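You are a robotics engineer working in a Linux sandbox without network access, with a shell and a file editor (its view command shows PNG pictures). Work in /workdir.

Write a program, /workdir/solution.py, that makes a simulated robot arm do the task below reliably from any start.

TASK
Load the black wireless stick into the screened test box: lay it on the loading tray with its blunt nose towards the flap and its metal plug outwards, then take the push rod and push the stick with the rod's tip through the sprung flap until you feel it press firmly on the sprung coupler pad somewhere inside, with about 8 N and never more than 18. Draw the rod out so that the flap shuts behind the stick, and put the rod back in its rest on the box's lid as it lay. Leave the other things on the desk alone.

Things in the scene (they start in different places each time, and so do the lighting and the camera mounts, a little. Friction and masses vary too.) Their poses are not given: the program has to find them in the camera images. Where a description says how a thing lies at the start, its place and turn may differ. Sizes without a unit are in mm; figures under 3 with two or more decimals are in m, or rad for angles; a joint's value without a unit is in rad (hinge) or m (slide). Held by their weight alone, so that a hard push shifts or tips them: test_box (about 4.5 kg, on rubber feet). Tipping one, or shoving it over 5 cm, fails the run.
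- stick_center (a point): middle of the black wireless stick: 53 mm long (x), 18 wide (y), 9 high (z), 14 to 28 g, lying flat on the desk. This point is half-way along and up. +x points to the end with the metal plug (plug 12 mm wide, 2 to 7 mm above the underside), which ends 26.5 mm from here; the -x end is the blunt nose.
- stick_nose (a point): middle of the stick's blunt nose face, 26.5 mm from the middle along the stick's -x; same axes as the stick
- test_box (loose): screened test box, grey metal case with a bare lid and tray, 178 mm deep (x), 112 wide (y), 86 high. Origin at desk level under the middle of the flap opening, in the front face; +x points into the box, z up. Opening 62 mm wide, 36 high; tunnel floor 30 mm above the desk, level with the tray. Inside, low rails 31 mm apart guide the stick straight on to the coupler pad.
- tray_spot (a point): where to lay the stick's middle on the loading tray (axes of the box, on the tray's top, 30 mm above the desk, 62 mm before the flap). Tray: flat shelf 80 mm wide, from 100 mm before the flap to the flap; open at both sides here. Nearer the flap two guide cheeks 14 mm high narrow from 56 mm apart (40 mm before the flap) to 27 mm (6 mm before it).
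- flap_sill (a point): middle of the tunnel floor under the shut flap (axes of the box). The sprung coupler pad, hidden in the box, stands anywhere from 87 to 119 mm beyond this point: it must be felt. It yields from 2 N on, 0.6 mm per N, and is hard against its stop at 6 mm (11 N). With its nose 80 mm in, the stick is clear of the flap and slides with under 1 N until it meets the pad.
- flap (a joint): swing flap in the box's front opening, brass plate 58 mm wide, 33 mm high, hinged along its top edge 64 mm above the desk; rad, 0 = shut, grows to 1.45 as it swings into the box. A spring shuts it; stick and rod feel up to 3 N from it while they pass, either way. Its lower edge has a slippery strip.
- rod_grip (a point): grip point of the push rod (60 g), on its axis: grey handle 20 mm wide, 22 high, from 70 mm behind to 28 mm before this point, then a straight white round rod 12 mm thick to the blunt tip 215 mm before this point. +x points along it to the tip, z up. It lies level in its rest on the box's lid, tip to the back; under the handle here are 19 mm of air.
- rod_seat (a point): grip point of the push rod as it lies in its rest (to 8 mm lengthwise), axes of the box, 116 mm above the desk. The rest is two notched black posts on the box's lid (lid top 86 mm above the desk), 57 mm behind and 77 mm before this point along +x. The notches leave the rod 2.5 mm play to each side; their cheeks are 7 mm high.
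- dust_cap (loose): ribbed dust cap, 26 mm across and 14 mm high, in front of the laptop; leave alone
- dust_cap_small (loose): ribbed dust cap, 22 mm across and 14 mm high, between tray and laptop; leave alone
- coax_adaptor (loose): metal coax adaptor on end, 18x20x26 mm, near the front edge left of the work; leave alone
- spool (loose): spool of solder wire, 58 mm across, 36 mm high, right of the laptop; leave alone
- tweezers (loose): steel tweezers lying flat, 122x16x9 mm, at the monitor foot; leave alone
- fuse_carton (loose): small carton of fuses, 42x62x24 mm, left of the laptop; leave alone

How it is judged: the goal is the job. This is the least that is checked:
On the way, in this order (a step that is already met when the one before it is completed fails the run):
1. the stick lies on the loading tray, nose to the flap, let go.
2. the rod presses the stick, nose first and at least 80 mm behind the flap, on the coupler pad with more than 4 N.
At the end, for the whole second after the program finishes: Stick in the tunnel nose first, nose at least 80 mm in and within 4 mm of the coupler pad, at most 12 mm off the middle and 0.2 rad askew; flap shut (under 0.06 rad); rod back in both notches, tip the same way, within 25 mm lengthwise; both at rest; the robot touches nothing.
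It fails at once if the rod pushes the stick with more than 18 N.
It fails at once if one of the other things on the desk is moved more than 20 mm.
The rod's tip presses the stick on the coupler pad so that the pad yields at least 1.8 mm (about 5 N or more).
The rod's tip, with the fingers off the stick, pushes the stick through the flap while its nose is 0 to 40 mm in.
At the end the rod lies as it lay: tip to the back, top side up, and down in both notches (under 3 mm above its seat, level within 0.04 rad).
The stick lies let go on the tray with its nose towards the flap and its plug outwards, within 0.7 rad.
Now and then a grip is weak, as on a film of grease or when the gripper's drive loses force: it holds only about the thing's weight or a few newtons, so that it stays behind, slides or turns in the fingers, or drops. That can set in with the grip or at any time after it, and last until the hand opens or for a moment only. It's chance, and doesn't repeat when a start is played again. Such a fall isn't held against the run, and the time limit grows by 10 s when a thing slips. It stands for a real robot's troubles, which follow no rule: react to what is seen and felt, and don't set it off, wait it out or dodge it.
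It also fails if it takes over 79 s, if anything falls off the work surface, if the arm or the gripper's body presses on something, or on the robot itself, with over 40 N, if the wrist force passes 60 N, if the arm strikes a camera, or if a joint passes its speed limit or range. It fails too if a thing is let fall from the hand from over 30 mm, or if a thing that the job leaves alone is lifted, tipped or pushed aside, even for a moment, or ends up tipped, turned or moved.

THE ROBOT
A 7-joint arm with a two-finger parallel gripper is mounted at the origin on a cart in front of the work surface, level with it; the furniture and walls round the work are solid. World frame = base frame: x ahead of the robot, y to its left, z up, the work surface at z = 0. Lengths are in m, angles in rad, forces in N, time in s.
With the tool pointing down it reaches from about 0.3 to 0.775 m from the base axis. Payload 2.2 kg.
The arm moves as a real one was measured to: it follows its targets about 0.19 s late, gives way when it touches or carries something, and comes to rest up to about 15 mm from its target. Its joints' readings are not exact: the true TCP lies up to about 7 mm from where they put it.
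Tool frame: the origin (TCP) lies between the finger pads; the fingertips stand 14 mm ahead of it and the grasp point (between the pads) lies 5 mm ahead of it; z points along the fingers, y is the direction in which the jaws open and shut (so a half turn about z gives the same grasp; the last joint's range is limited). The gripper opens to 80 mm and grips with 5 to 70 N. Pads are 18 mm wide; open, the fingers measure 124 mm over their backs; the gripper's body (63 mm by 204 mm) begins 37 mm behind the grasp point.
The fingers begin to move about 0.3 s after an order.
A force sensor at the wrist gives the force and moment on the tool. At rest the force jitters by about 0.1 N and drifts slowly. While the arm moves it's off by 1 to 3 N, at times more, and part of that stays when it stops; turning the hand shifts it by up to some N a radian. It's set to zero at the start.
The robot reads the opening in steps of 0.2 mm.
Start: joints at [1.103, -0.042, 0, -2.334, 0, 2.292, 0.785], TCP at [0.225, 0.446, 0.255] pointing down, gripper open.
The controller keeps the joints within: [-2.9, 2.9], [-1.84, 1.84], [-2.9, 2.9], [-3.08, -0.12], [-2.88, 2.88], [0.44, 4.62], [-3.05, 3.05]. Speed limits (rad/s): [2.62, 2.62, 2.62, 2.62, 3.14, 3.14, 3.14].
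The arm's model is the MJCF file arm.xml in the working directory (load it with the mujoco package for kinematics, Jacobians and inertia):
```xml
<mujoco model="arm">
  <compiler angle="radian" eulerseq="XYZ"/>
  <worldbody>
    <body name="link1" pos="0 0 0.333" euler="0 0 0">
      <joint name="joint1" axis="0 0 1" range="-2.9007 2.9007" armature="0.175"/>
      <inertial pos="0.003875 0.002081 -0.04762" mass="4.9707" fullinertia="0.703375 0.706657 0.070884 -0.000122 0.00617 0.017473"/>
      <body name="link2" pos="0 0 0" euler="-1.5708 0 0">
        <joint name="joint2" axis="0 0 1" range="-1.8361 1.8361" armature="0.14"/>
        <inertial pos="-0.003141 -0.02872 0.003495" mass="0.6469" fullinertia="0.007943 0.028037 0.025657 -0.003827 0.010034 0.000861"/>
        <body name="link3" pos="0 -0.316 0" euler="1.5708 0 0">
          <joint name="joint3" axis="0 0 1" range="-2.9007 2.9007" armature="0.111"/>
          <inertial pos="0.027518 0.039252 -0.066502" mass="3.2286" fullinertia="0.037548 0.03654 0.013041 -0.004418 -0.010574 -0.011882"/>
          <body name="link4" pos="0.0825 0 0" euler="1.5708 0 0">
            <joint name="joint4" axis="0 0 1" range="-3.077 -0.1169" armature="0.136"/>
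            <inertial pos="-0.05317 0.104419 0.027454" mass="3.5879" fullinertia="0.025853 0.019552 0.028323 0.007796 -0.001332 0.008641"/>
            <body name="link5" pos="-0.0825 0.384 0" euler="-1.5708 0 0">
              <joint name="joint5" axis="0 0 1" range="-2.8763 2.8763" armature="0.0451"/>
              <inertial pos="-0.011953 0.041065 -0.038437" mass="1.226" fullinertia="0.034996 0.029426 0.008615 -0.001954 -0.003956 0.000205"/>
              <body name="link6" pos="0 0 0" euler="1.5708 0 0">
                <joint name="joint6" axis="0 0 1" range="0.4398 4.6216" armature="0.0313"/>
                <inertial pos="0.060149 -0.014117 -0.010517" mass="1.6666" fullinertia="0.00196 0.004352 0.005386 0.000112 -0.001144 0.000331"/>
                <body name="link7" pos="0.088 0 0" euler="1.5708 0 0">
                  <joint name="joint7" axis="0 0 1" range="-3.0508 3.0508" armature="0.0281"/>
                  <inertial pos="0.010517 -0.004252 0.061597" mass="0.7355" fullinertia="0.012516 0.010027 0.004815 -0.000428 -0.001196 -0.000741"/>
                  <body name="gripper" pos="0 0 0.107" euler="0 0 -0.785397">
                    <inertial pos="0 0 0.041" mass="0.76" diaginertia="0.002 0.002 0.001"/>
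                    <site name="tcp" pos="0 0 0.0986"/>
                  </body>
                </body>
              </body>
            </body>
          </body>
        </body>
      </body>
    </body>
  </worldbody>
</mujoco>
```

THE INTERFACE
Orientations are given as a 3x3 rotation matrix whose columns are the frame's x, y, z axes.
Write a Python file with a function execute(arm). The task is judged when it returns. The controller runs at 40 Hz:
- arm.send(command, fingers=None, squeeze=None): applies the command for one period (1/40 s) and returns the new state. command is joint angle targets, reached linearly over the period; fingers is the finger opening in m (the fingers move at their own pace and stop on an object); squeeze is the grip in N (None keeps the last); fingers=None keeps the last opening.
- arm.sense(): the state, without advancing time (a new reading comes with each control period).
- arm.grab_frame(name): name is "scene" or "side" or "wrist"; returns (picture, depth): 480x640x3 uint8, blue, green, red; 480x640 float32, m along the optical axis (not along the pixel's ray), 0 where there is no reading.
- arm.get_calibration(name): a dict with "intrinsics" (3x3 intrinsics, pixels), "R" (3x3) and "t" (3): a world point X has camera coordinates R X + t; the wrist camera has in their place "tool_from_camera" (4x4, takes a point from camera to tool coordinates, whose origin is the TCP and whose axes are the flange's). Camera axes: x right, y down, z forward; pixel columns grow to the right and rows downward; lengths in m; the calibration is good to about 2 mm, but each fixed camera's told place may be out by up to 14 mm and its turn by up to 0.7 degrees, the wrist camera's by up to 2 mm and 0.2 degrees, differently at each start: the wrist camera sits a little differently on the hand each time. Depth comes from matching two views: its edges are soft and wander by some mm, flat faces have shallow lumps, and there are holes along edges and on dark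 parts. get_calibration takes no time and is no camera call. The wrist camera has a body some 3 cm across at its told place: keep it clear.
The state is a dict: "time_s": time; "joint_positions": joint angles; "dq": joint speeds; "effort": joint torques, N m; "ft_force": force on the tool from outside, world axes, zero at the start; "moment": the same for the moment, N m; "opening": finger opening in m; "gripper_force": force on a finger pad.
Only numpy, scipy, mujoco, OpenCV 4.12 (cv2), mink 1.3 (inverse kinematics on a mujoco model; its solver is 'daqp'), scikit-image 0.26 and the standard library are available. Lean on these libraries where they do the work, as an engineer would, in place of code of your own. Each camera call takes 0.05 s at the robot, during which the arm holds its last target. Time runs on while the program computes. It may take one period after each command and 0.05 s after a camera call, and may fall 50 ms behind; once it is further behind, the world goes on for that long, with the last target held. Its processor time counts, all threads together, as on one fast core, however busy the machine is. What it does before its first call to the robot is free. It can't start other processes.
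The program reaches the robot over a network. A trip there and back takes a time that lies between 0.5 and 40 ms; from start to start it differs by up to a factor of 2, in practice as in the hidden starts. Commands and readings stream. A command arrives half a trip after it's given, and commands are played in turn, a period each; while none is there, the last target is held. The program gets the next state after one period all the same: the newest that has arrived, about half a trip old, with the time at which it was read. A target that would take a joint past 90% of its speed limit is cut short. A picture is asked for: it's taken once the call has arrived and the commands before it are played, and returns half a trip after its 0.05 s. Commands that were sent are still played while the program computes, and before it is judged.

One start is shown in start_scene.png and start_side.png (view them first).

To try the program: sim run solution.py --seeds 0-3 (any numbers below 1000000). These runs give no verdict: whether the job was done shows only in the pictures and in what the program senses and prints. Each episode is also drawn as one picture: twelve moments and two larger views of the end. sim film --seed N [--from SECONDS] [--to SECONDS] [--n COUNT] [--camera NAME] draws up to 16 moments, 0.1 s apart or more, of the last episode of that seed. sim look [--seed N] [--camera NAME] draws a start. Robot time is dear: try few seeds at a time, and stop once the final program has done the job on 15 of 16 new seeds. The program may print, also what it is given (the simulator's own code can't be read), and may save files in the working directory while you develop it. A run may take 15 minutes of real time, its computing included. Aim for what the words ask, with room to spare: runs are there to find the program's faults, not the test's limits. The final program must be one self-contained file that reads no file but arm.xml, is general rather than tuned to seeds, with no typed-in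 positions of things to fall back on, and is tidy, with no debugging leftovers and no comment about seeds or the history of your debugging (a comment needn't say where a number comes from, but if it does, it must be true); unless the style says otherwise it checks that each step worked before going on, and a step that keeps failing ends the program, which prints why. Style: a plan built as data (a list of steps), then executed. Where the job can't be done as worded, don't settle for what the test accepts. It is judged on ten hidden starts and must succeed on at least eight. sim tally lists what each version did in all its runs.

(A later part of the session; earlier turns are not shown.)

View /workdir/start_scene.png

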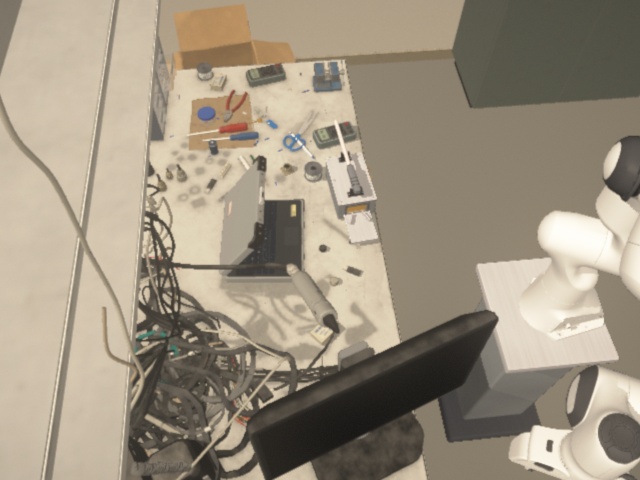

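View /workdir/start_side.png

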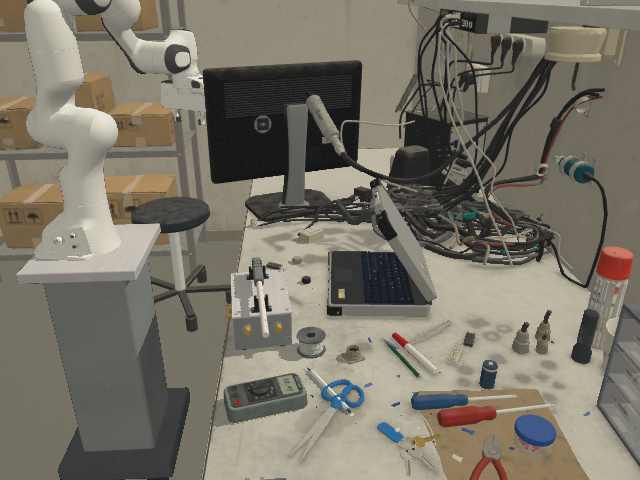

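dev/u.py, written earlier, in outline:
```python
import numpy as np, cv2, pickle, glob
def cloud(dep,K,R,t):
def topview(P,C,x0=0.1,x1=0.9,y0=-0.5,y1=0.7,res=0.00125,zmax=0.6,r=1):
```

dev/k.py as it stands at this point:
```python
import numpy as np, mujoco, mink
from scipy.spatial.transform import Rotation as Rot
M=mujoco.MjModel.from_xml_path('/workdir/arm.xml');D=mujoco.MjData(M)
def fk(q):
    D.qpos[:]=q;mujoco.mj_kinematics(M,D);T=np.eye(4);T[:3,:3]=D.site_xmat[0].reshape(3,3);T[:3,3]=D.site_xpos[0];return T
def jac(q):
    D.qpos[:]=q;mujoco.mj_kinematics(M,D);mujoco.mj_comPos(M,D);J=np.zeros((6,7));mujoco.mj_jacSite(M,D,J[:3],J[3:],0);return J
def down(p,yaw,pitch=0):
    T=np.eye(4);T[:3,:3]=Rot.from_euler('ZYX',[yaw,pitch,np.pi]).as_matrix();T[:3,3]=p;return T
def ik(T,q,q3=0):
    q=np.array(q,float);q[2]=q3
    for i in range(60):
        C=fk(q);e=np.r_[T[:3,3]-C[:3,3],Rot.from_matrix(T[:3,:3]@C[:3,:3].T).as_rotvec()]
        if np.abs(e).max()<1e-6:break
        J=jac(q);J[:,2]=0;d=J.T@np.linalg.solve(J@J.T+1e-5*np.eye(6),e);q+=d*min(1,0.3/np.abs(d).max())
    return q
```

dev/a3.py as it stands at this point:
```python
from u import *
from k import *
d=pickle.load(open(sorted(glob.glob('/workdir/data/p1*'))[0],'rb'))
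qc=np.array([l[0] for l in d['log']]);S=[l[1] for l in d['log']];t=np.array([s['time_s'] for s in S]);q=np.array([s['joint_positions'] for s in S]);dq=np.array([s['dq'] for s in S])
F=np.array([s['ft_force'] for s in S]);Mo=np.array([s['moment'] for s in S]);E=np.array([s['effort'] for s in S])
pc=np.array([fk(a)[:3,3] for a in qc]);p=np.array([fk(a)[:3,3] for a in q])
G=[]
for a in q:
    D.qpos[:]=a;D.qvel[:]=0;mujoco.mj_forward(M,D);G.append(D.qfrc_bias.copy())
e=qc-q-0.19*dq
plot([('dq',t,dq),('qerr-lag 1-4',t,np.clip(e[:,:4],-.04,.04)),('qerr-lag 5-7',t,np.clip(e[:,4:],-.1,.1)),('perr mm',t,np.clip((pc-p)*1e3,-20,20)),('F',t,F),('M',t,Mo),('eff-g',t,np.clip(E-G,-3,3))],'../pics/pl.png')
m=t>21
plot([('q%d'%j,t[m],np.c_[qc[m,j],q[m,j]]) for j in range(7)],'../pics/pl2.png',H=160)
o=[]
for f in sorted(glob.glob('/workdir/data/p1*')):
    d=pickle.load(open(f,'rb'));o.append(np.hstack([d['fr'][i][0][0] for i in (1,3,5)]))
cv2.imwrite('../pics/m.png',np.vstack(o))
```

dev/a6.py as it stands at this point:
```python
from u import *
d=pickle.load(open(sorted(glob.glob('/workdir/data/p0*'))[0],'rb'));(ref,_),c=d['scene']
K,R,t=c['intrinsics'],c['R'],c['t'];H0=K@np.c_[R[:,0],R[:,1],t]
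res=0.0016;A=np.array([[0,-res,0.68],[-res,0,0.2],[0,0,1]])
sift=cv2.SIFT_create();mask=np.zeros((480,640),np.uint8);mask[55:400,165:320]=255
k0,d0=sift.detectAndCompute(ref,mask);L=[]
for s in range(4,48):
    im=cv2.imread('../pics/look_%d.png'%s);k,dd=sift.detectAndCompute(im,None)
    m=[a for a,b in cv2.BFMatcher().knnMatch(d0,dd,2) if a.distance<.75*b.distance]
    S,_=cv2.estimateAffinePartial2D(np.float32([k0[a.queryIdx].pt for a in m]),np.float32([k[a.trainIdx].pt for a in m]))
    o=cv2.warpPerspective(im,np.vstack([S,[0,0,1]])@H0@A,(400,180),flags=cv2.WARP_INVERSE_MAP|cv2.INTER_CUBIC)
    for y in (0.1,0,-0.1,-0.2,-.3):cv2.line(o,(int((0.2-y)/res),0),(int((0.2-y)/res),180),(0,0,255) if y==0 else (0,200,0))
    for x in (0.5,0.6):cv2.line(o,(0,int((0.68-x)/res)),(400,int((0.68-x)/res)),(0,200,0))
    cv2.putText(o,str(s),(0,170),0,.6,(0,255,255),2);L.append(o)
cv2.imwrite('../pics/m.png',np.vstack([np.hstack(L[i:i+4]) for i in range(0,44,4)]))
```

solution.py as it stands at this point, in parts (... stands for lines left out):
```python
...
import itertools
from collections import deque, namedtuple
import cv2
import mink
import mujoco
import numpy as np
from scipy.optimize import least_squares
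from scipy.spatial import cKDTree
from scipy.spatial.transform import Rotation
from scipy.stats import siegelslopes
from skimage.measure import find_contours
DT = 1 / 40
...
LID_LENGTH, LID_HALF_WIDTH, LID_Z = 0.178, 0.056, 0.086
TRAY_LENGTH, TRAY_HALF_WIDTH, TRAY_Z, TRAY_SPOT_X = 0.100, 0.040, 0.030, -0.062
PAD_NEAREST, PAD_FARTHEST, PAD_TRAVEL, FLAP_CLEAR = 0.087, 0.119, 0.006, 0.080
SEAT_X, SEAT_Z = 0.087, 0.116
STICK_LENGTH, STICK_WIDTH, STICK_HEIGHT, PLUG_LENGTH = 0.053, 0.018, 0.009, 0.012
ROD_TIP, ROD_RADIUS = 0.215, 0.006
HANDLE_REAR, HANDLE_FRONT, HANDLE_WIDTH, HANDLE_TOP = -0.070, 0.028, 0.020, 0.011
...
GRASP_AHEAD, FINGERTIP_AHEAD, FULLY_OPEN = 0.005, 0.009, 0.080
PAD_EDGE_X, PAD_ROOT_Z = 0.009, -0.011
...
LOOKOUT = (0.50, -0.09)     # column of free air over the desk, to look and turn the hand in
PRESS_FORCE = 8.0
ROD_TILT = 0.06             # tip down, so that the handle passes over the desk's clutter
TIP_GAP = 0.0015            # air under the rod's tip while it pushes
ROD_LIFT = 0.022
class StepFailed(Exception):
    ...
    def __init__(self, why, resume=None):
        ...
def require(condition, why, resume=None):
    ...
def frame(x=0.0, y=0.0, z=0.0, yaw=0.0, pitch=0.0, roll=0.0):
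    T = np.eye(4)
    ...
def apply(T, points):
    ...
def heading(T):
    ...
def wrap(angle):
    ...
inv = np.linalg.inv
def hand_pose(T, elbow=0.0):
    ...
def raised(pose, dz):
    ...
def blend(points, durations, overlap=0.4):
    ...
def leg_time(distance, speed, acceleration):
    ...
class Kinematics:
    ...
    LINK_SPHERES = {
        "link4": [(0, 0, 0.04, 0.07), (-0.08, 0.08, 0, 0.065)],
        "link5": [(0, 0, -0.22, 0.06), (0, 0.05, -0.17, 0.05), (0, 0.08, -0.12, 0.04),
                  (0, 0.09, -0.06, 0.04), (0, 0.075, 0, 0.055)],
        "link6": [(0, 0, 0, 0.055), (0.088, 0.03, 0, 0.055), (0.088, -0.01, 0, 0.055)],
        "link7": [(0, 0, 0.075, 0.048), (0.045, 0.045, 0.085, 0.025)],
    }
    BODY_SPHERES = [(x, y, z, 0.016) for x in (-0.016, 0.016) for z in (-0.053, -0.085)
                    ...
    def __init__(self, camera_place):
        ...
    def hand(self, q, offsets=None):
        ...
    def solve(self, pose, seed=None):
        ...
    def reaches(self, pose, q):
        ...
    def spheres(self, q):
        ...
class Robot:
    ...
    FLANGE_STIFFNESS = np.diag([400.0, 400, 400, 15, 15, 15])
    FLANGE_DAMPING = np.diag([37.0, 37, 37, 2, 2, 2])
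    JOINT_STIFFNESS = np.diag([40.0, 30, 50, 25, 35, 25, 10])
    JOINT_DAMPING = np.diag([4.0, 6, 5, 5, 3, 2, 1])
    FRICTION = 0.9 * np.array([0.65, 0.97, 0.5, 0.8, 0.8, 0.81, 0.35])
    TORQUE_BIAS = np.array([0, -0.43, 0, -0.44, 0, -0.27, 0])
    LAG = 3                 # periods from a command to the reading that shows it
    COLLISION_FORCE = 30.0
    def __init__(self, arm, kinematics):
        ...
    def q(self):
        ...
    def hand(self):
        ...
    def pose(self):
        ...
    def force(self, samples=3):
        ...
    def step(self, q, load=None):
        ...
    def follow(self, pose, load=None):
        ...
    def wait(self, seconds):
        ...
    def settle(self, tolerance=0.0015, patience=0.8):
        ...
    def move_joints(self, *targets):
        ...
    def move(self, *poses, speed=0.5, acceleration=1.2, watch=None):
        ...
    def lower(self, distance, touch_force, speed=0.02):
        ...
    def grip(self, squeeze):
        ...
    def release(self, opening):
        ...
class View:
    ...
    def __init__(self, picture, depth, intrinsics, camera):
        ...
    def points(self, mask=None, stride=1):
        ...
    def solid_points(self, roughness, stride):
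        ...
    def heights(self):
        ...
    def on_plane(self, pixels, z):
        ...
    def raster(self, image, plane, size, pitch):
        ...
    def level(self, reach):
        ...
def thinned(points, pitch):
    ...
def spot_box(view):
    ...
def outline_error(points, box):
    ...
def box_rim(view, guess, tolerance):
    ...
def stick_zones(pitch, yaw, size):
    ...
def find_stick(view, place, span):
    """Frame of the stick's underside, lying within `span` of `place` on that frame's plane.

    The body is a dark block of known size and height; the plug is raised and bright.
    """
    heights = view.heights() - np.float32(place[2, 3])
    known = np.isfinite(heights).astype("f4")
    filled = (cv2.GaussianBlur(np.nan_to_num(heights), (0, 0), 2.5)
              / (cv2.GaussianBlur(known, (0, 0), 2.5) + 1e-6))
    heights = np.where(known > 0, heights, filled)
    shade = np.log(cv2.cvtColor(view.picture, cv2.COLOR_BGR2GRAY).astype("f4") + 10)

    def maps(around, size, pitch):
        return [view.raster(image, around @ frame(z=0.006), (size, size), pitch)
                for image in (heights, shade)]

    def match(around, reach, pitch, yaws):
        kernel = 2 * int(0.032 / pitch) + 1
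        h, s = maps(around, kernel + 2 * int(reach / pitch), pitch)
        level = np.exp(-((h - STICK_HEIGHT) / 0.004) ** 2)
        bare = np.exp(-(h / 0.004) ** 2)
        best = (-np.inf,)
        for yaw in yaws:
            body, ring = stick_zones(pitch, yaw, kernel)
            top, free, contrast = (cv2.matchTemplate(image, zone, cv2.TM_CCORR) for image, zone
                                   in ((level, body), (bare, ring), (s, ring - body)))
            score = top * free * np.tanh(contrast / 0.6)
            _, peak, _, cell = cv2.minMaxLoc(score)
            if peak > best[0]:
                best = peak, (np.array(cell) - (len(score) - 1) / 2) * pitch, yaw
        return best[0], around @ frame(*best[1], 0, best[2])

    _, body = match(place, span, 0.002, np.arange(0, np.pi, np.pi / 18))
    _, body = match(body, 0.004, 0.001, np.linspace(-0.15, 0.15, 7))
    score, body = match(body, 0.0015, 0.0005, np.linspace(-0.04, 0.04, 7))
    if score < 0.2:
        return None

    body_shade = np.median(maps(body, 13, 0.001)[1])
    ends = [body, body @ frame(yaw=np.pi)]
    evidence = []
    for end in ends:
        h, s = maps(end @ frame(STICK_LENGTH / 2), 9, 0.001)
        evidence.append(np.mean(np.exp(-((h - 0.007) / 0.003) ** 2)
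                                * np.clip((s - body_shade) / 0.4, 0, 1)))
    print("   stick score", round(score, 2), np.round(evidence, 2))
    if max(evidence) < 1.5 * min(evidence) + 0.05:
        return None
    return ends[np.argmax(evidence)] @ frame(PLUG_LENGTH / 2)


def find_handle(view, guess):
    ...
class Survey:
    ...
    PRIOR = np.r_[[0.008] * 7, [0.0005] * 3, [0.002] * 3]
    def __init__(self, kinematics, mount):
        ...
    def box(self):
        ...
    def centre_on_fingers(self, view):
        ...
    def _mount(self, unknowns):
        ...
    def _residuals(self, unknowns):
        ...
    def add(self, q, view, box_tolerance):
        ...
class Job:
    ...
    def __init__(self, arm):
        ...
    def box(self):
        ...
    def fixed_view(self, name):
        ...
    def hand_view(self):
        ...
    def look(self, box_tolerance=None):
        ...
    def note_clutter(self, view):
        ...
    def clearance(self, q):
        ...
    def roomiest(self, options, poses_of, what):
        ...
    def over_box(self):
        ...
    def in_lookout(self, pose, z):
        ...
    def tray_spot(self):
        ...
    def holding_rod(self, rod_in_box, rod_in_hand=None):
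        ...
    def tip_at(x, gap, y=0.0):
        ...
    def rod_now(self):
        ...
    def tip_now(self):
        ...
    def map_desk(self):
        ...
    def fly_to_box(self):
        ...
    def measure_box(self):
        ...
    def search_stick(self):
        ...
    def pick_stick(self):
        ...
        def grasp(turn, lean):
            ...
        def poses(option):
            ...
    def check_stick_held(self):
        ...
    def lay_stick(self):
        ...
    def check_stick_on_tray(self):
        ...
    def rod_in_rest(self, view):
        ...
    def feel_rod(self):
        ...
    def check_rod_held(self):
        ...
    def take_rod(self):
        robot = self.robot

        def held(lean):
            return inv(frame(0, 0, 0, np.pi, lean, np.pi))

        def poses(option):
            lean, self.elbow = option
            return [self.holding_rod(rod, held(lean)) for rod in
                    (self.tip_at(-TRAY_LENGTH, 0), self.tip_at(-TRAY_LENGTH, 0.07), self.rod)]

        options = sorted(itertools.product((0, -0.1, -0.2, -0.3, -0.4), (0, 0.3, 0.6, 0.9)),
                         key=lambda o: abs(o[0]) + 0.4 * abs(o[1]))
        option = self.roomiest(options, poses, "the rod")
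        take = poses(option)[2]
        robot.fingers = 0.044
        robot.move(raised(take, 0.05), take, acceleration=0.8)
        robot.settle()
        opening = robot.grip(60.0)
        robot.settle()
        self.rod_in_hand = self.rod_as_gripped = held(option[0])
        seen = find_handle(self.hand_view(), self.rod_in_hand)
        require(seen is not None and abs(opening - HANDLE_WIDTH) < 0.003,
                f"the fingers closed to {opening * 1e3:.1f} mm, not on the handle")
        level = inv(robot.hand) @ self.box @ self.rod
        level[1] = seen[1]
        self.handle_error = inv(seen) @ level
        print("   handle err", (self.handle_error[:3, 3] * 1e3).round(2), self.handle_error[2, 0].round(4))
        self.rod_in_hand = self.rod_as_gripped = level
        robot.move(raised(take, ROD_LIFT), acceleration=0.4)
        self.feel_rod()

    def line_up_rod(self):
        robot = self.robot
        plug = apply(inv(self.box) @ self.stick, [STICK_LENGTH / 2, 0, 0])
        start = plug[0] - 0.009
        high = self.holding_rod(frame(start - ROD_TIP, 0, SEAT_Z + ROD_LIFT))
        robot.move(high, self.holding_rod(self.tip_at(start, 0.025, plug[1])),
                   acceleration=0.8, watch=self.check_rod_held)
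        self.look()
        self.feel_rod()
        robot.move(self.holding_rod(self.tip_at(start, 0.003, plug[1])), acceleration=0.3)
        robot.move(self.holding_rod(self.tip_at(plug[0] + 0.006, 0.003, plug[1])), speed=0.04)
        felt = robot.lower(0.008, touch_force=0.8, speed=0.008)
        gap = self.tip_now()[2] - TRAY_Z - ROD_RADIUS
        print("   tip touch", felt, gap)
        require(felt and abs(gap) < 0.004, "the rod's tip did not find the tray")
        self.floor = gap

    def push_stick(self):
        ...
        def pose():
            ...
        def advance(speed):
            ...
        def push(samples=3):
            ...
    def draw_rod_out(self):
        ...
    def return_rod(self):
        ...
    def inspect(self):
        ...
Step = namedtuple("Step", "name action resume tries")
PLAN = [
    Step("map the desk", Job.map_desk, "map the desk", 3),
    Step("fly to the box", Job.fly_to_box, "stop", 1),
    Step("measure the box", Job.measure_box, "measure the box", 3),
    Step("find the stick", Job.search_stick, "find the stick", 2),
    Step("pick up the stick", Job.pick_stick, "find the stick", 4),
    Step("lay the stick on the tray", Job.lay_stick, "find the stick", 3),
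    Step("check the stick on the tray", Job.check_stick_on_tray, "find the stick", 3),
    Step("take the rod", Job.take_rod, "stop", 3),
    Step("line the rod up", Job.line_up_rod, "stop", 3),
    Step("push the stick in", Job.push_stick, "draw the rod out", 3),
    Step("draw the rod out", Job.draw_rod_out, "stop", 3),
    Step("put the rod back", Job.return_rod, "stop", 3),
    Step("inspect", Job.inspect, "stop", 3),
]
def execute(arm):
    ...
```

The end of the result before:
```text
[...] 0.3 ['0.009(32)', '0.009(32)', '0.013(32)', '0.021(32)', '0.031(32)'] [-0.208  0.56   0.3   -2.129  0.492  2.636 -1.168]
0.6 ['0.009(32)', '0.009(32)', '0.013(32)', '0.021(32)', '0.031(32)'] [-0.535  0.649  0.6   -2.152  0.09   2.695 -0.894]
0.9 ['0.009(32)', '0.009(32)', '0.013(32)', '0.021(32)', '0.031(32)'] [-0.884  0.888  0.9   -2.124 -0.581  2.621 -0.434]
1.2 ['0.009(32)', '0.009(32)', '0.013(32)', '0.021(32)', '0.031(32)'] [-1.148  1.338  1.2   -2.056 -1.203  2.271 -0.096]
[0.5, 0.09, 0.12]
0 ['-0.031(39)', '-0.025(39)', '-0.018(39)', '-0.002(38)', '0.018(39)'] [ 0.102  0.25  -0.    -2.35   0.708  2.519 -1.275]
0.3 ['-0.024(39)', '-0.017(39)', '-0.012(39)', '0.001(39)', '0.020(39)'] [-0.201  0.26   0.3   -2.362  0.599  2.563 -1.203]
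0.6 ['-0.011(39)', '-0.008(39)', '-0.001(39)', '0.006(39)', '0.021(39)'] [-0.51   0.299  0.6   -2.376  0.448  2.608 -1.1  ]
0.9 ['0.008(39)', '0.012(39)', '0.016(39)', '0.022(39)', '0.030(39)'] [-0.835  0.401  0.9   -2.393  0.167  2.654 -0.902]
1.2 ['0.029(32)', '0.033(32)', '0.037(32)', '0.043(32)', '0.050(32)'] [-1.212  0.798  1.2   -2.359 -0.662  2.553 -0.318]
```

```bash
cd /workdir; python - <<'E'
s=open('solution.py').read()
s=s.replace('''        high = self.holding_rod(frame(start - ROD_TIP, 0, SEAT_Z + ROD_LIFT))
''','''        high = self.holding_rod(frame(-0.03 - ROD_TIP, 0, SEAT_Z + ROD_LIFT))
''')
s=s.replace("(self.tip_at(-TRAY_LENGTH, 0), self.tip_at(-TRAY_LENGTH, 0.07), self.rod)]","(self.tip_at(-TRAY_LENGTH, 0.025), self.tip_at(-0.05, 0.08),\n                     self.tip_at(-TRAY_LENGTH, 0), self.rod)]").replace("take = poses(option)[2]\n        robot.fingers = 0.044","take = poses(option)[-1]\n        robot.fingers = 0.044")
s=s.replace("if score < 0.2:","if score < 0.3:")
open('solution.py','w').write(s)
E
cat > dev/wrap.py <<'E'
import pickle as _pk, os as _os, time as _tm, traceback as _tb
_execute=execute
class _Arm:
    def __init__(s,a):s.a=a;s.log=[];s.fr=[];s.job=None
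    def sense(s):return s.a.sense()
    def get_calibration(s,n):return s.a.get_calibration(n)
    def grab_frame(s,n):
        f=s.a.grab_frame(n);j=s.job
        s.fr.append((n,f,s.a.sense(),j.survey.unknowns.copy(),j.survey.mount.copy()));return f
    def send(s,c,fingers=None,squeeze=None):
        if FAULT: fingers,squeeze=FAULT(s,fingers,squeeze)
        st=s.a.send(c,fingers=fingers,squeeze=squeeze);s.log.append((c.copy(),s.job.robot.reference[0].copy(),st,s.job.robot.integral.copy()));return st
_Job=Job
FAULT=None
def execute(arm):
    global Job
    a=_Arm(arm)
    def mk(x):
        a.job=_Job(x);return a.job
    Job=mk
    try:_execute(a)
    except Exception:print(_tb.format_exc())
    fn='/workdir/data/r_%d_%d.pkl'%(_tm.time()%1e5,_os.getpid());print(fn,(a.job.survey.unknowns*1e3).round(1).tolist())
    _pk.dump(dict(log=a.log,fr=a.fr,cal={n:arm.get_calibration(n) for n in('wrist','scene','side')},unk=a.job.survey.unknowns,rod=a.job.rod_in_hand),open(fn,'wb'))
E
cat > run.sh <<'E'
cd /workdir; cat solution.py dev/wrap.py $2 > dev/logged.py; sim run dev/logged.py --seeds $1
E
mv run.sh dev/; time bash dev/run.sh 4
```

```text
seed 4: ran (47.78 s, 0.46 s of it while the program computed)
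  peaks (forces smoothed over 0.04 s; joint_speed as a share of its limit): {'wrist_N': 8.81, 'joint_speed': 0.66}
  printed:
      0.0 s  map the desk
       mount [-0.11  0.67  2.07]
      0.0 s  fly to the box
      3.6 s  measure the box
      3.9 s  find the stick
       stick score 0.54 [0.01 0.94]
      5.1 s  pick up the stick
       room 0.023 (0, 0, 0)
       stick score 0.67 [0.98 0.  ]
     12.6 s  lay the stick on the tray
       laid True 0.0002628079165711561
     20.0 s  check the stick on the tray
       stick score 0.61 [0.97 0.01]
    stick on the tray: 0.5 mm along, -0.4 mm across, 0.013 rad askew
    rod in its rest: -2.6 mm along, 0.7 mm up, slope -0.004
     20.4 s  take the rod
       room 0.021 (0, 0)
       handle err [ 1.68 -0.   -1.05] -0.002
       in hand [ 0.34 -0.   -0.02] -0.0013
     23.7 s  line the rod up
       in hand [ 0.05 -0.    0.07] 0.0006
       tip touch True -0.001879447590622427
     28.4 s  push the stick in
       in hand [ 0.05 -0.    0.07] 0.0014
       in hand [ 0.39 -0.    0.04] 0.0004
       in hand [ 0.32 -0.    0.03] -0.0013
       in hand [ 0.31 -0.    0.05] -0.0007
       in hand [ 0.02 -0.    0.08] -0.0
       in hand [ 0.37 -0.    0.02] -0.0012
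       in hand [ 0.28 -0.    0.02] -0.0015
       in hand [ 0.31 -0.    0.03] -0.0021
       in hand [ 0.35 -0.    0.03] -0.0011
    pressed with 8.3 N, nose 111 mm in; let off: -1.9 N
     38.4 s  draw the rod out
       in hand [ 0.3  -0.    0.07] -0.0002
     40.4 s  put the rod back
       in hand [ 0.38 -0.   -0.03] -0.0021
       seated True -0.00018475835430414866
     45.8 s  inspect
    rod in its rest: -3.6 mm along, 0.8 mm up, slope -0.001
    Done.
    /workdir/data/r_18847_1838.pkl [0.0, 4.8, 5.8, 5.7, 18.7, -0.9, -19.0, -0.1, 0.0, 0.0, 0.1, 0.6, -1.2, 526.5, -298.1, -1612.0]
seed 4 drawn, picture: /workdir/pics/film_7_4.png
1 run

real	2m39.013s
user	0m0.056s
sys	0m0.016s
```

View /workdir/pics/film_7_4.png

```bash
cd /workdir/dev; cat > v.py <<'E'
import sys
from u import *
from k import *
f=sys.argv[1] if len(sys.argv)>1 and sys.argv[1]!='-' else sorted(glob.glob('/workdir/data/r_*'))[-1];d=pickle.load(open(f,'rb'))
t0,t1=(float(sys.argv[2]),float(sys.argv[3])) if len(sys.argv)>3 else (0,200)
L=[l for l in d['log'] if t0<l[2]['time_s']<t1];S=[l[2] for l in L];t=np.array([s['time_s'] for s in S]);q=np.array([s['joint_positions'] for s in S]);r=np.array([l[1] for l in L]);un=d['unk']
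B=np.eye(4);B[:3,:3]=Rot.from_euler('z',un[15]).as_matrix();B[:2,3]=un[13:15];Bi=np.linalg.inv(B)
tip=(d['rod']@[.215,0,0,1]+[0,0,.005,0]) if d['rod'] is not None else np.array([0,0,0,1])
A=np.array([Bi@fk(a+un[:7]) for a in q]);R=np.array([Bi@fk(a+un[:7]) for a in r])
F=np.array([s['ft_force'] for s in S])@B[:3,:3];Mo=np.array([s['moment'] for s in S])@B[:3,:3]
plot([('tcp (box)',t,A[:,:3,3]*1e3),('tcp err',t,np.clip((A-R)[:,:3,3]*1e3,-6,6)),('tip err',t,np.clip(((A-R)@tip)[:,:3]*1e3,-6,6)),('q err',t,np.clip((q-r)*1e3,-15,15)),('F',t,F),('M',t,Mo),('I',t,[l[3] for l in L]),('open,gf',t,[[s['opening']*1e3,s['gripper_force']] for s in S])],'../pics/pl.png',H=180)
W=[cv2.putText(cv2.resize(x[1][0],(400,300)),'%.1f'%x[2]['time_s'],(5,20),0,.6,(0,0,255),2) for x in d['fr'] if x[0]=='wrist' and t0<x[2]['time_s']<t1];W+=[W[0]*0]*(-len(W)%5)
cv2.imwrite('../pics/m.png',np.vstack([np.hstack(W[i:i+5]) for i in range(0,len(W),5)]))
E
python v.py
```

View /workdir/pics/pl.png

View /workdir/pics/m.png

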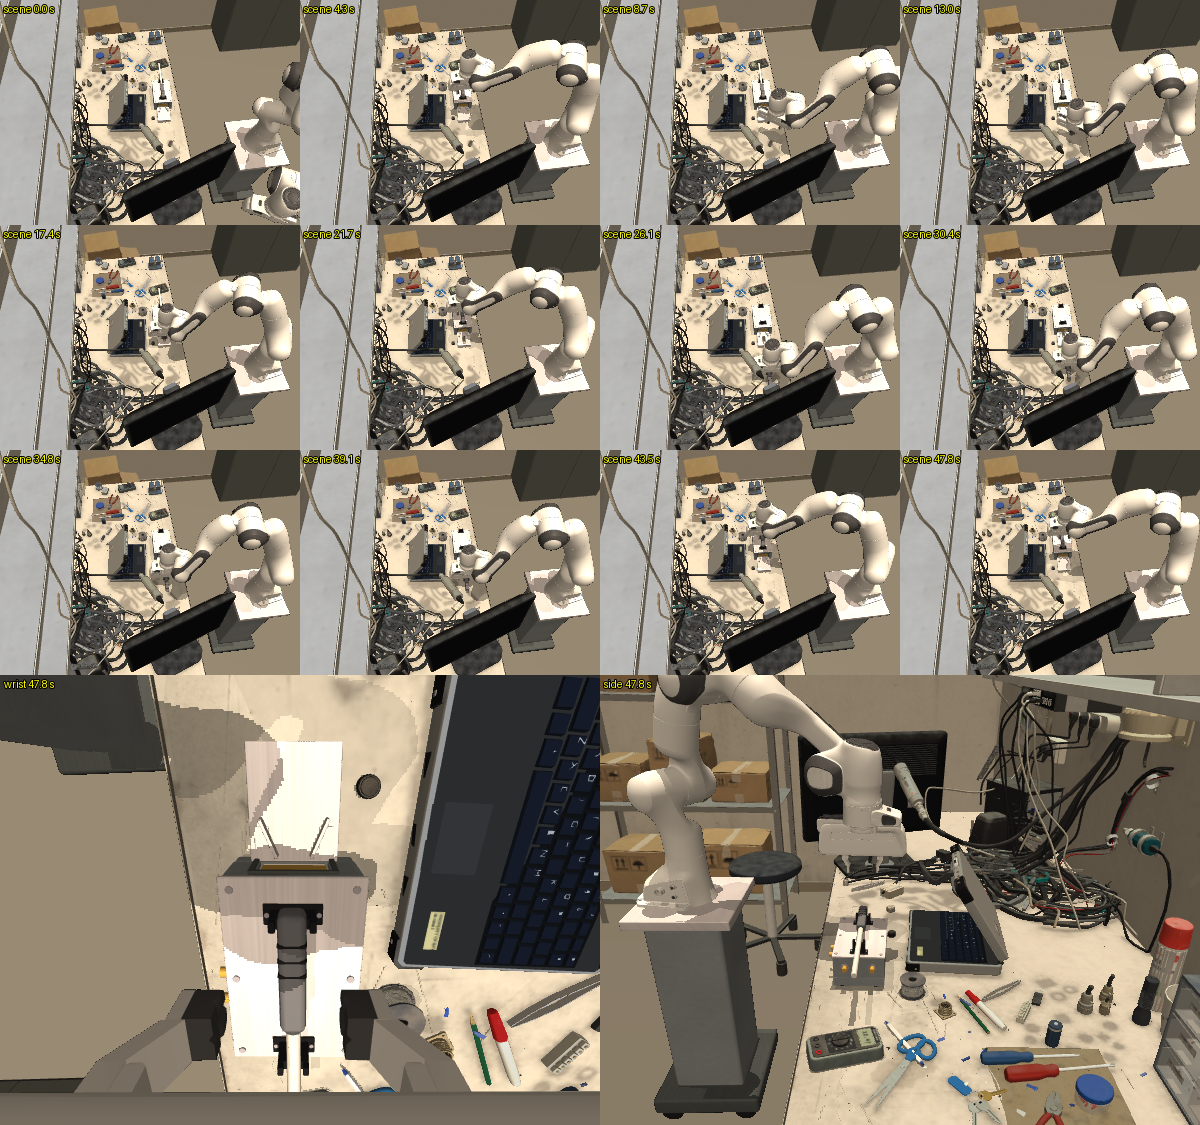

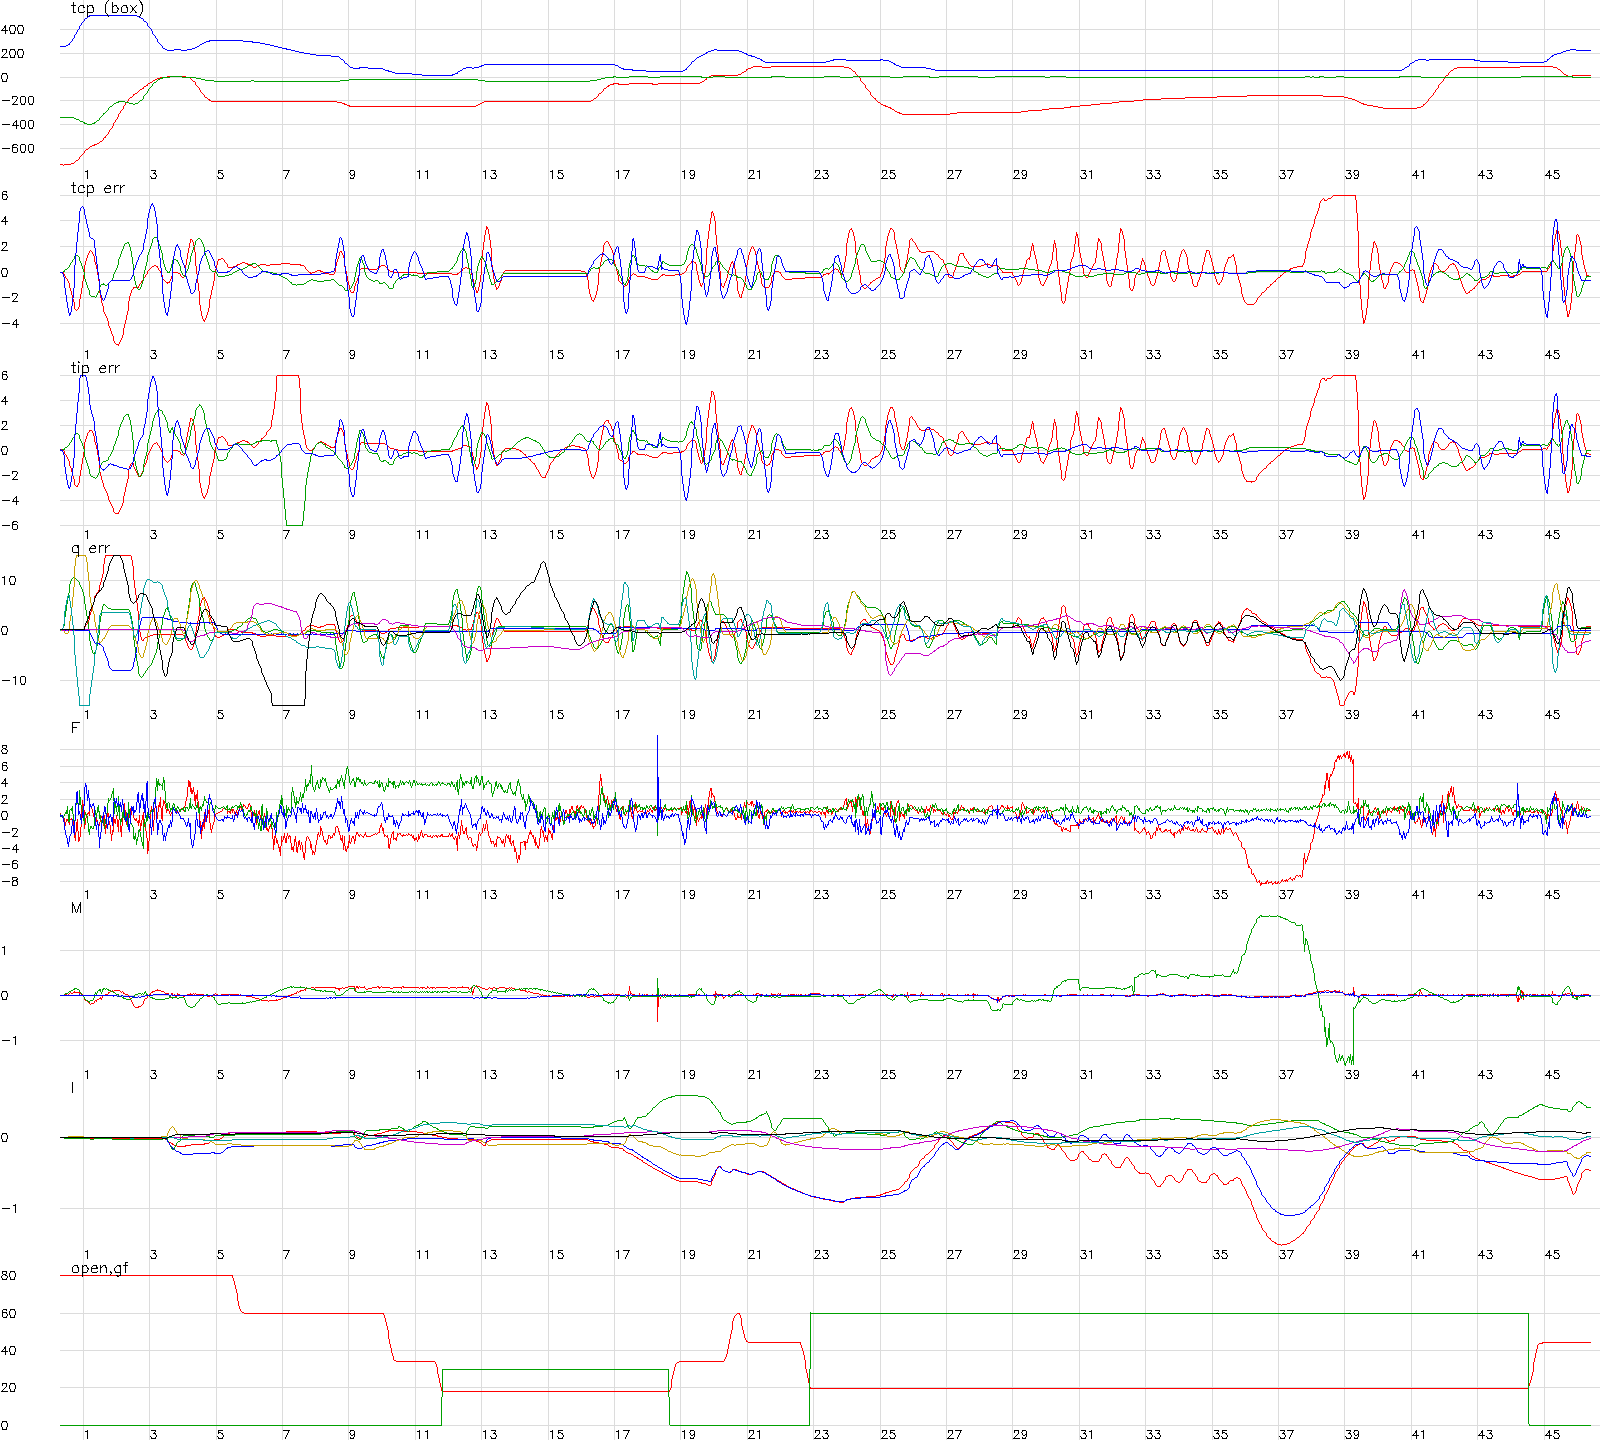

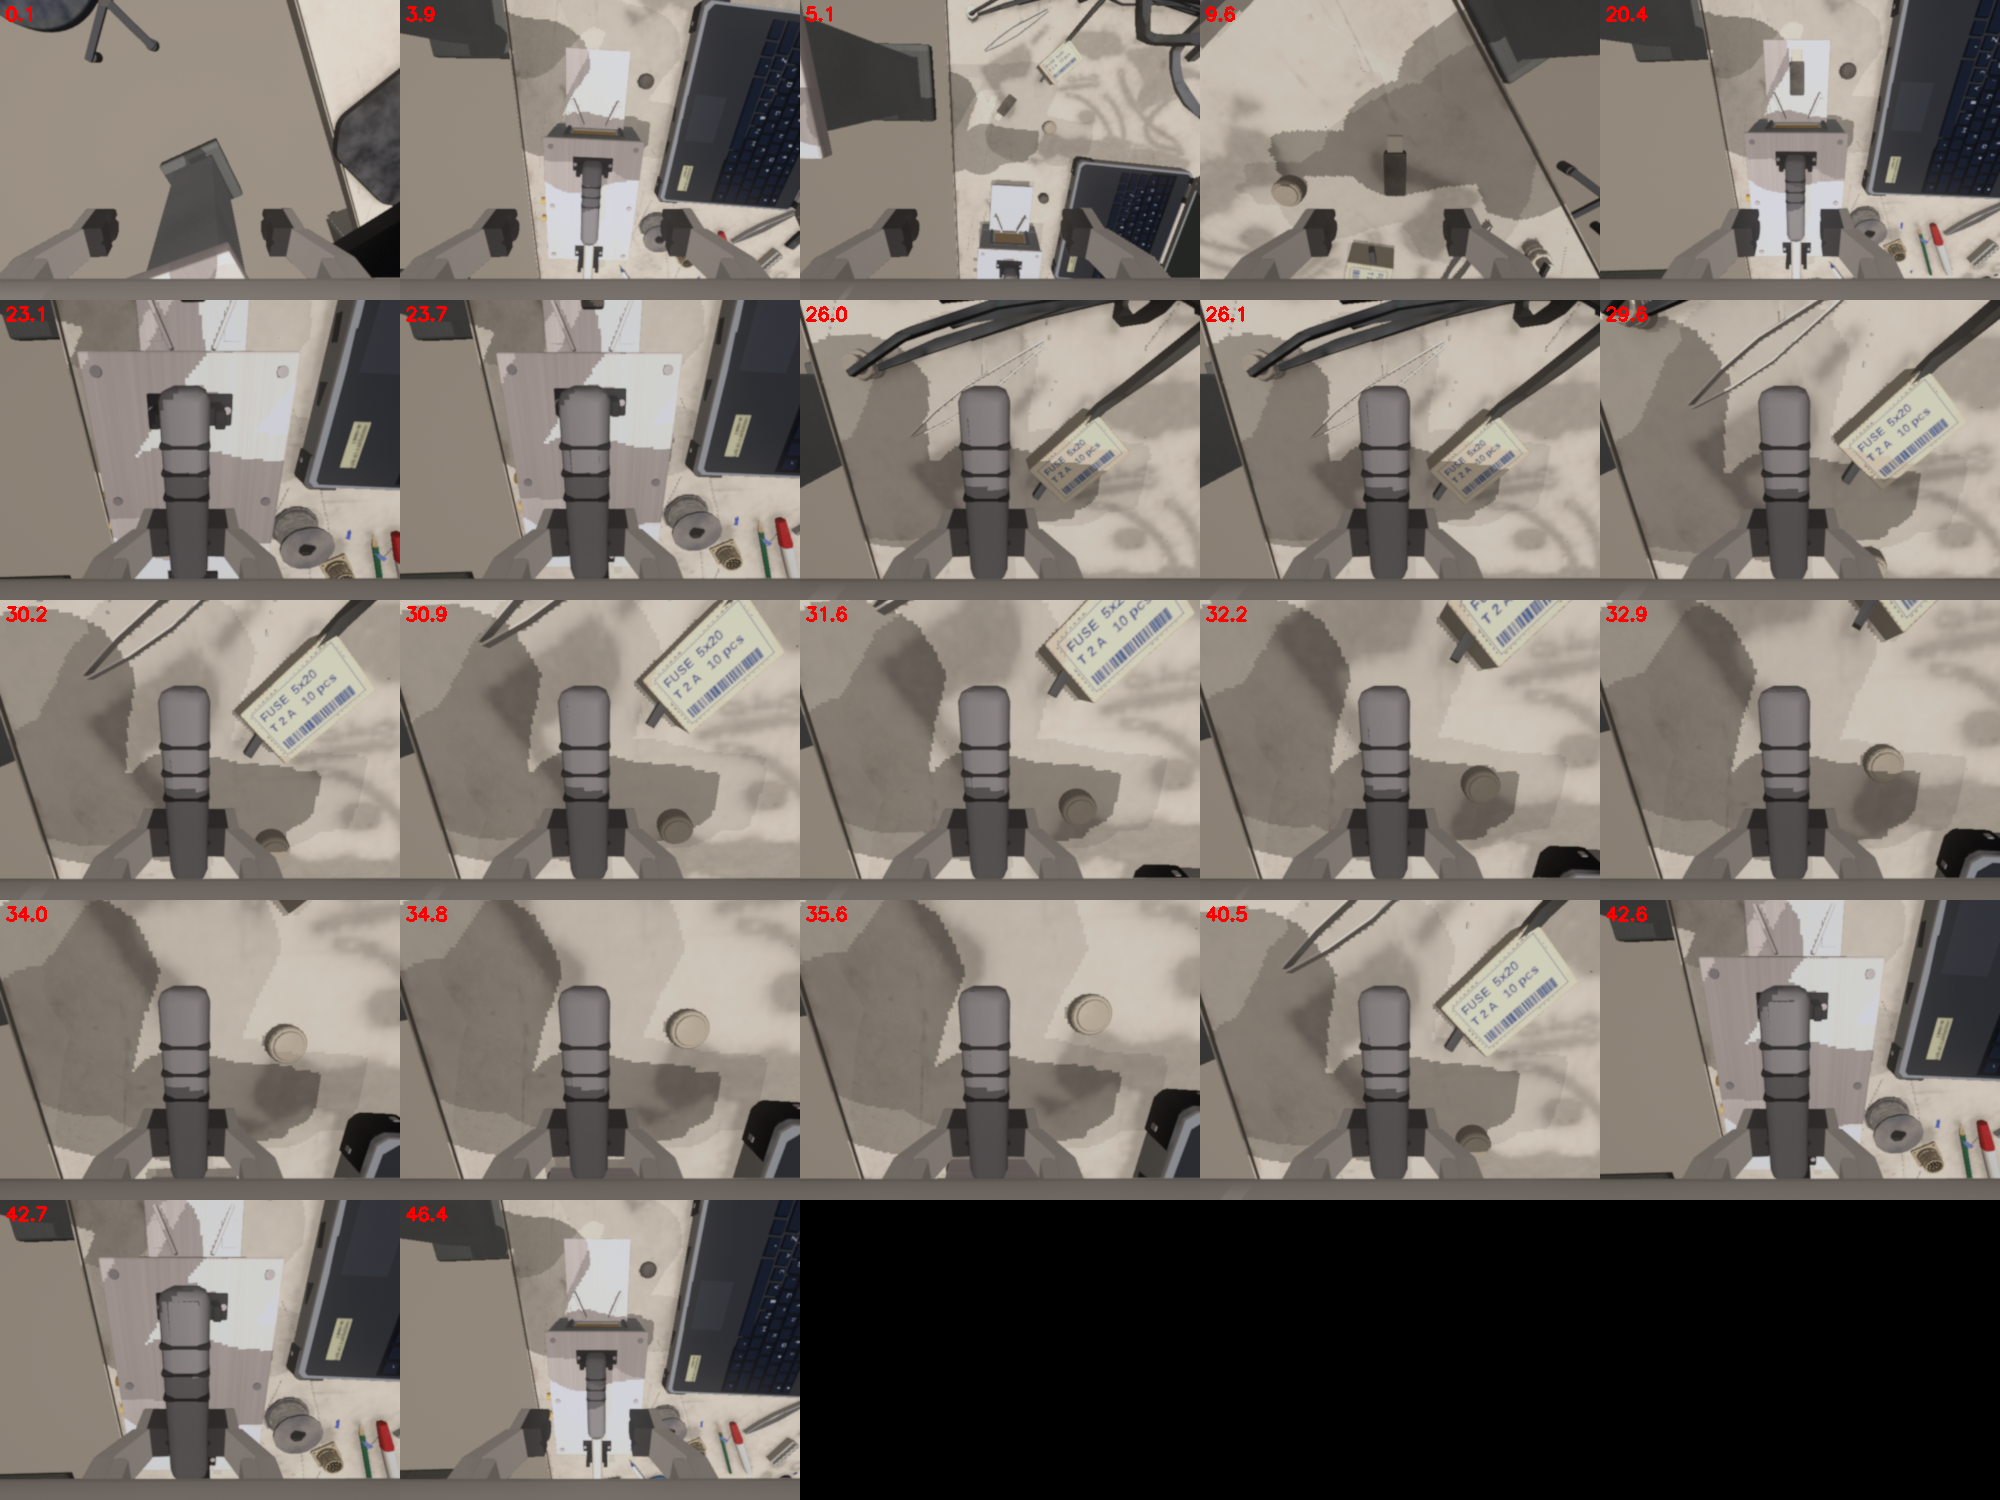

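```bash
cd /workdir/dev; cat > v2.py <<'E'
import sys
from u import *
from k import *
f=sys.argv[1] if len(sys.argv)>1 and sys.argv[1]!='-' else sorted(glob.glob('/workdir/data/r_*'))[-1];d=pickle.load(open(f,'rb'))
t0,t1=(float(sys.argv[2]),float(sys.argv[3]))
L=[l for l in d['log'] if t0<l[2]['time_s']<t1];S=[l[2] for l in L];t=np.array([s['time_s'] for s in S]);q=np.array([s['joint_positions'] for s in S]);r=np.array([l[1] for l in L]);un=d['unk']
B=np.eye(4);B[:3,:3]=Rot.from_euler('z',un[15]).as_matrix();B[:2,3]=un[13:15];Bi=np.linalg.inv(B)
tip=(d['rod']@[.215,0,0,1]+[0,0,.005,0])
A=np.array([Bi@fk(a+un[:7]) for a in q])@tip*1e3;R=np.array([Bi@fk(a+un[:7]) for a in r])@tip*1e3
F=np.array([s['ft_force'] for s in S])@B[:3,:3];Mo=np.array([s['moment'] for s in S])@B[:3,:3]
plot([('tip x',t,np.c_[A[:,0],R[:,0]]),('tip y',t,np.c_[A[:,1],R[:,1]]),('tip gap',t,np.clip(np.c_[A[:,2],R[:,2]]-36,-5,8)),('F',t,F),('M',t,Mo),('M-0.2Fx',t,Mo[:,1]+0.2*F[:,0])],'../pics/pl.png',H=220)
E
python v2.py - 26 41; cd ..; sim film --seed 4 --from 26.5 --to 40 --n 8 --camera scene
```

View /workdir/pics/pl.png

```text
picture: /workdir/pics/part_0_4.png
```

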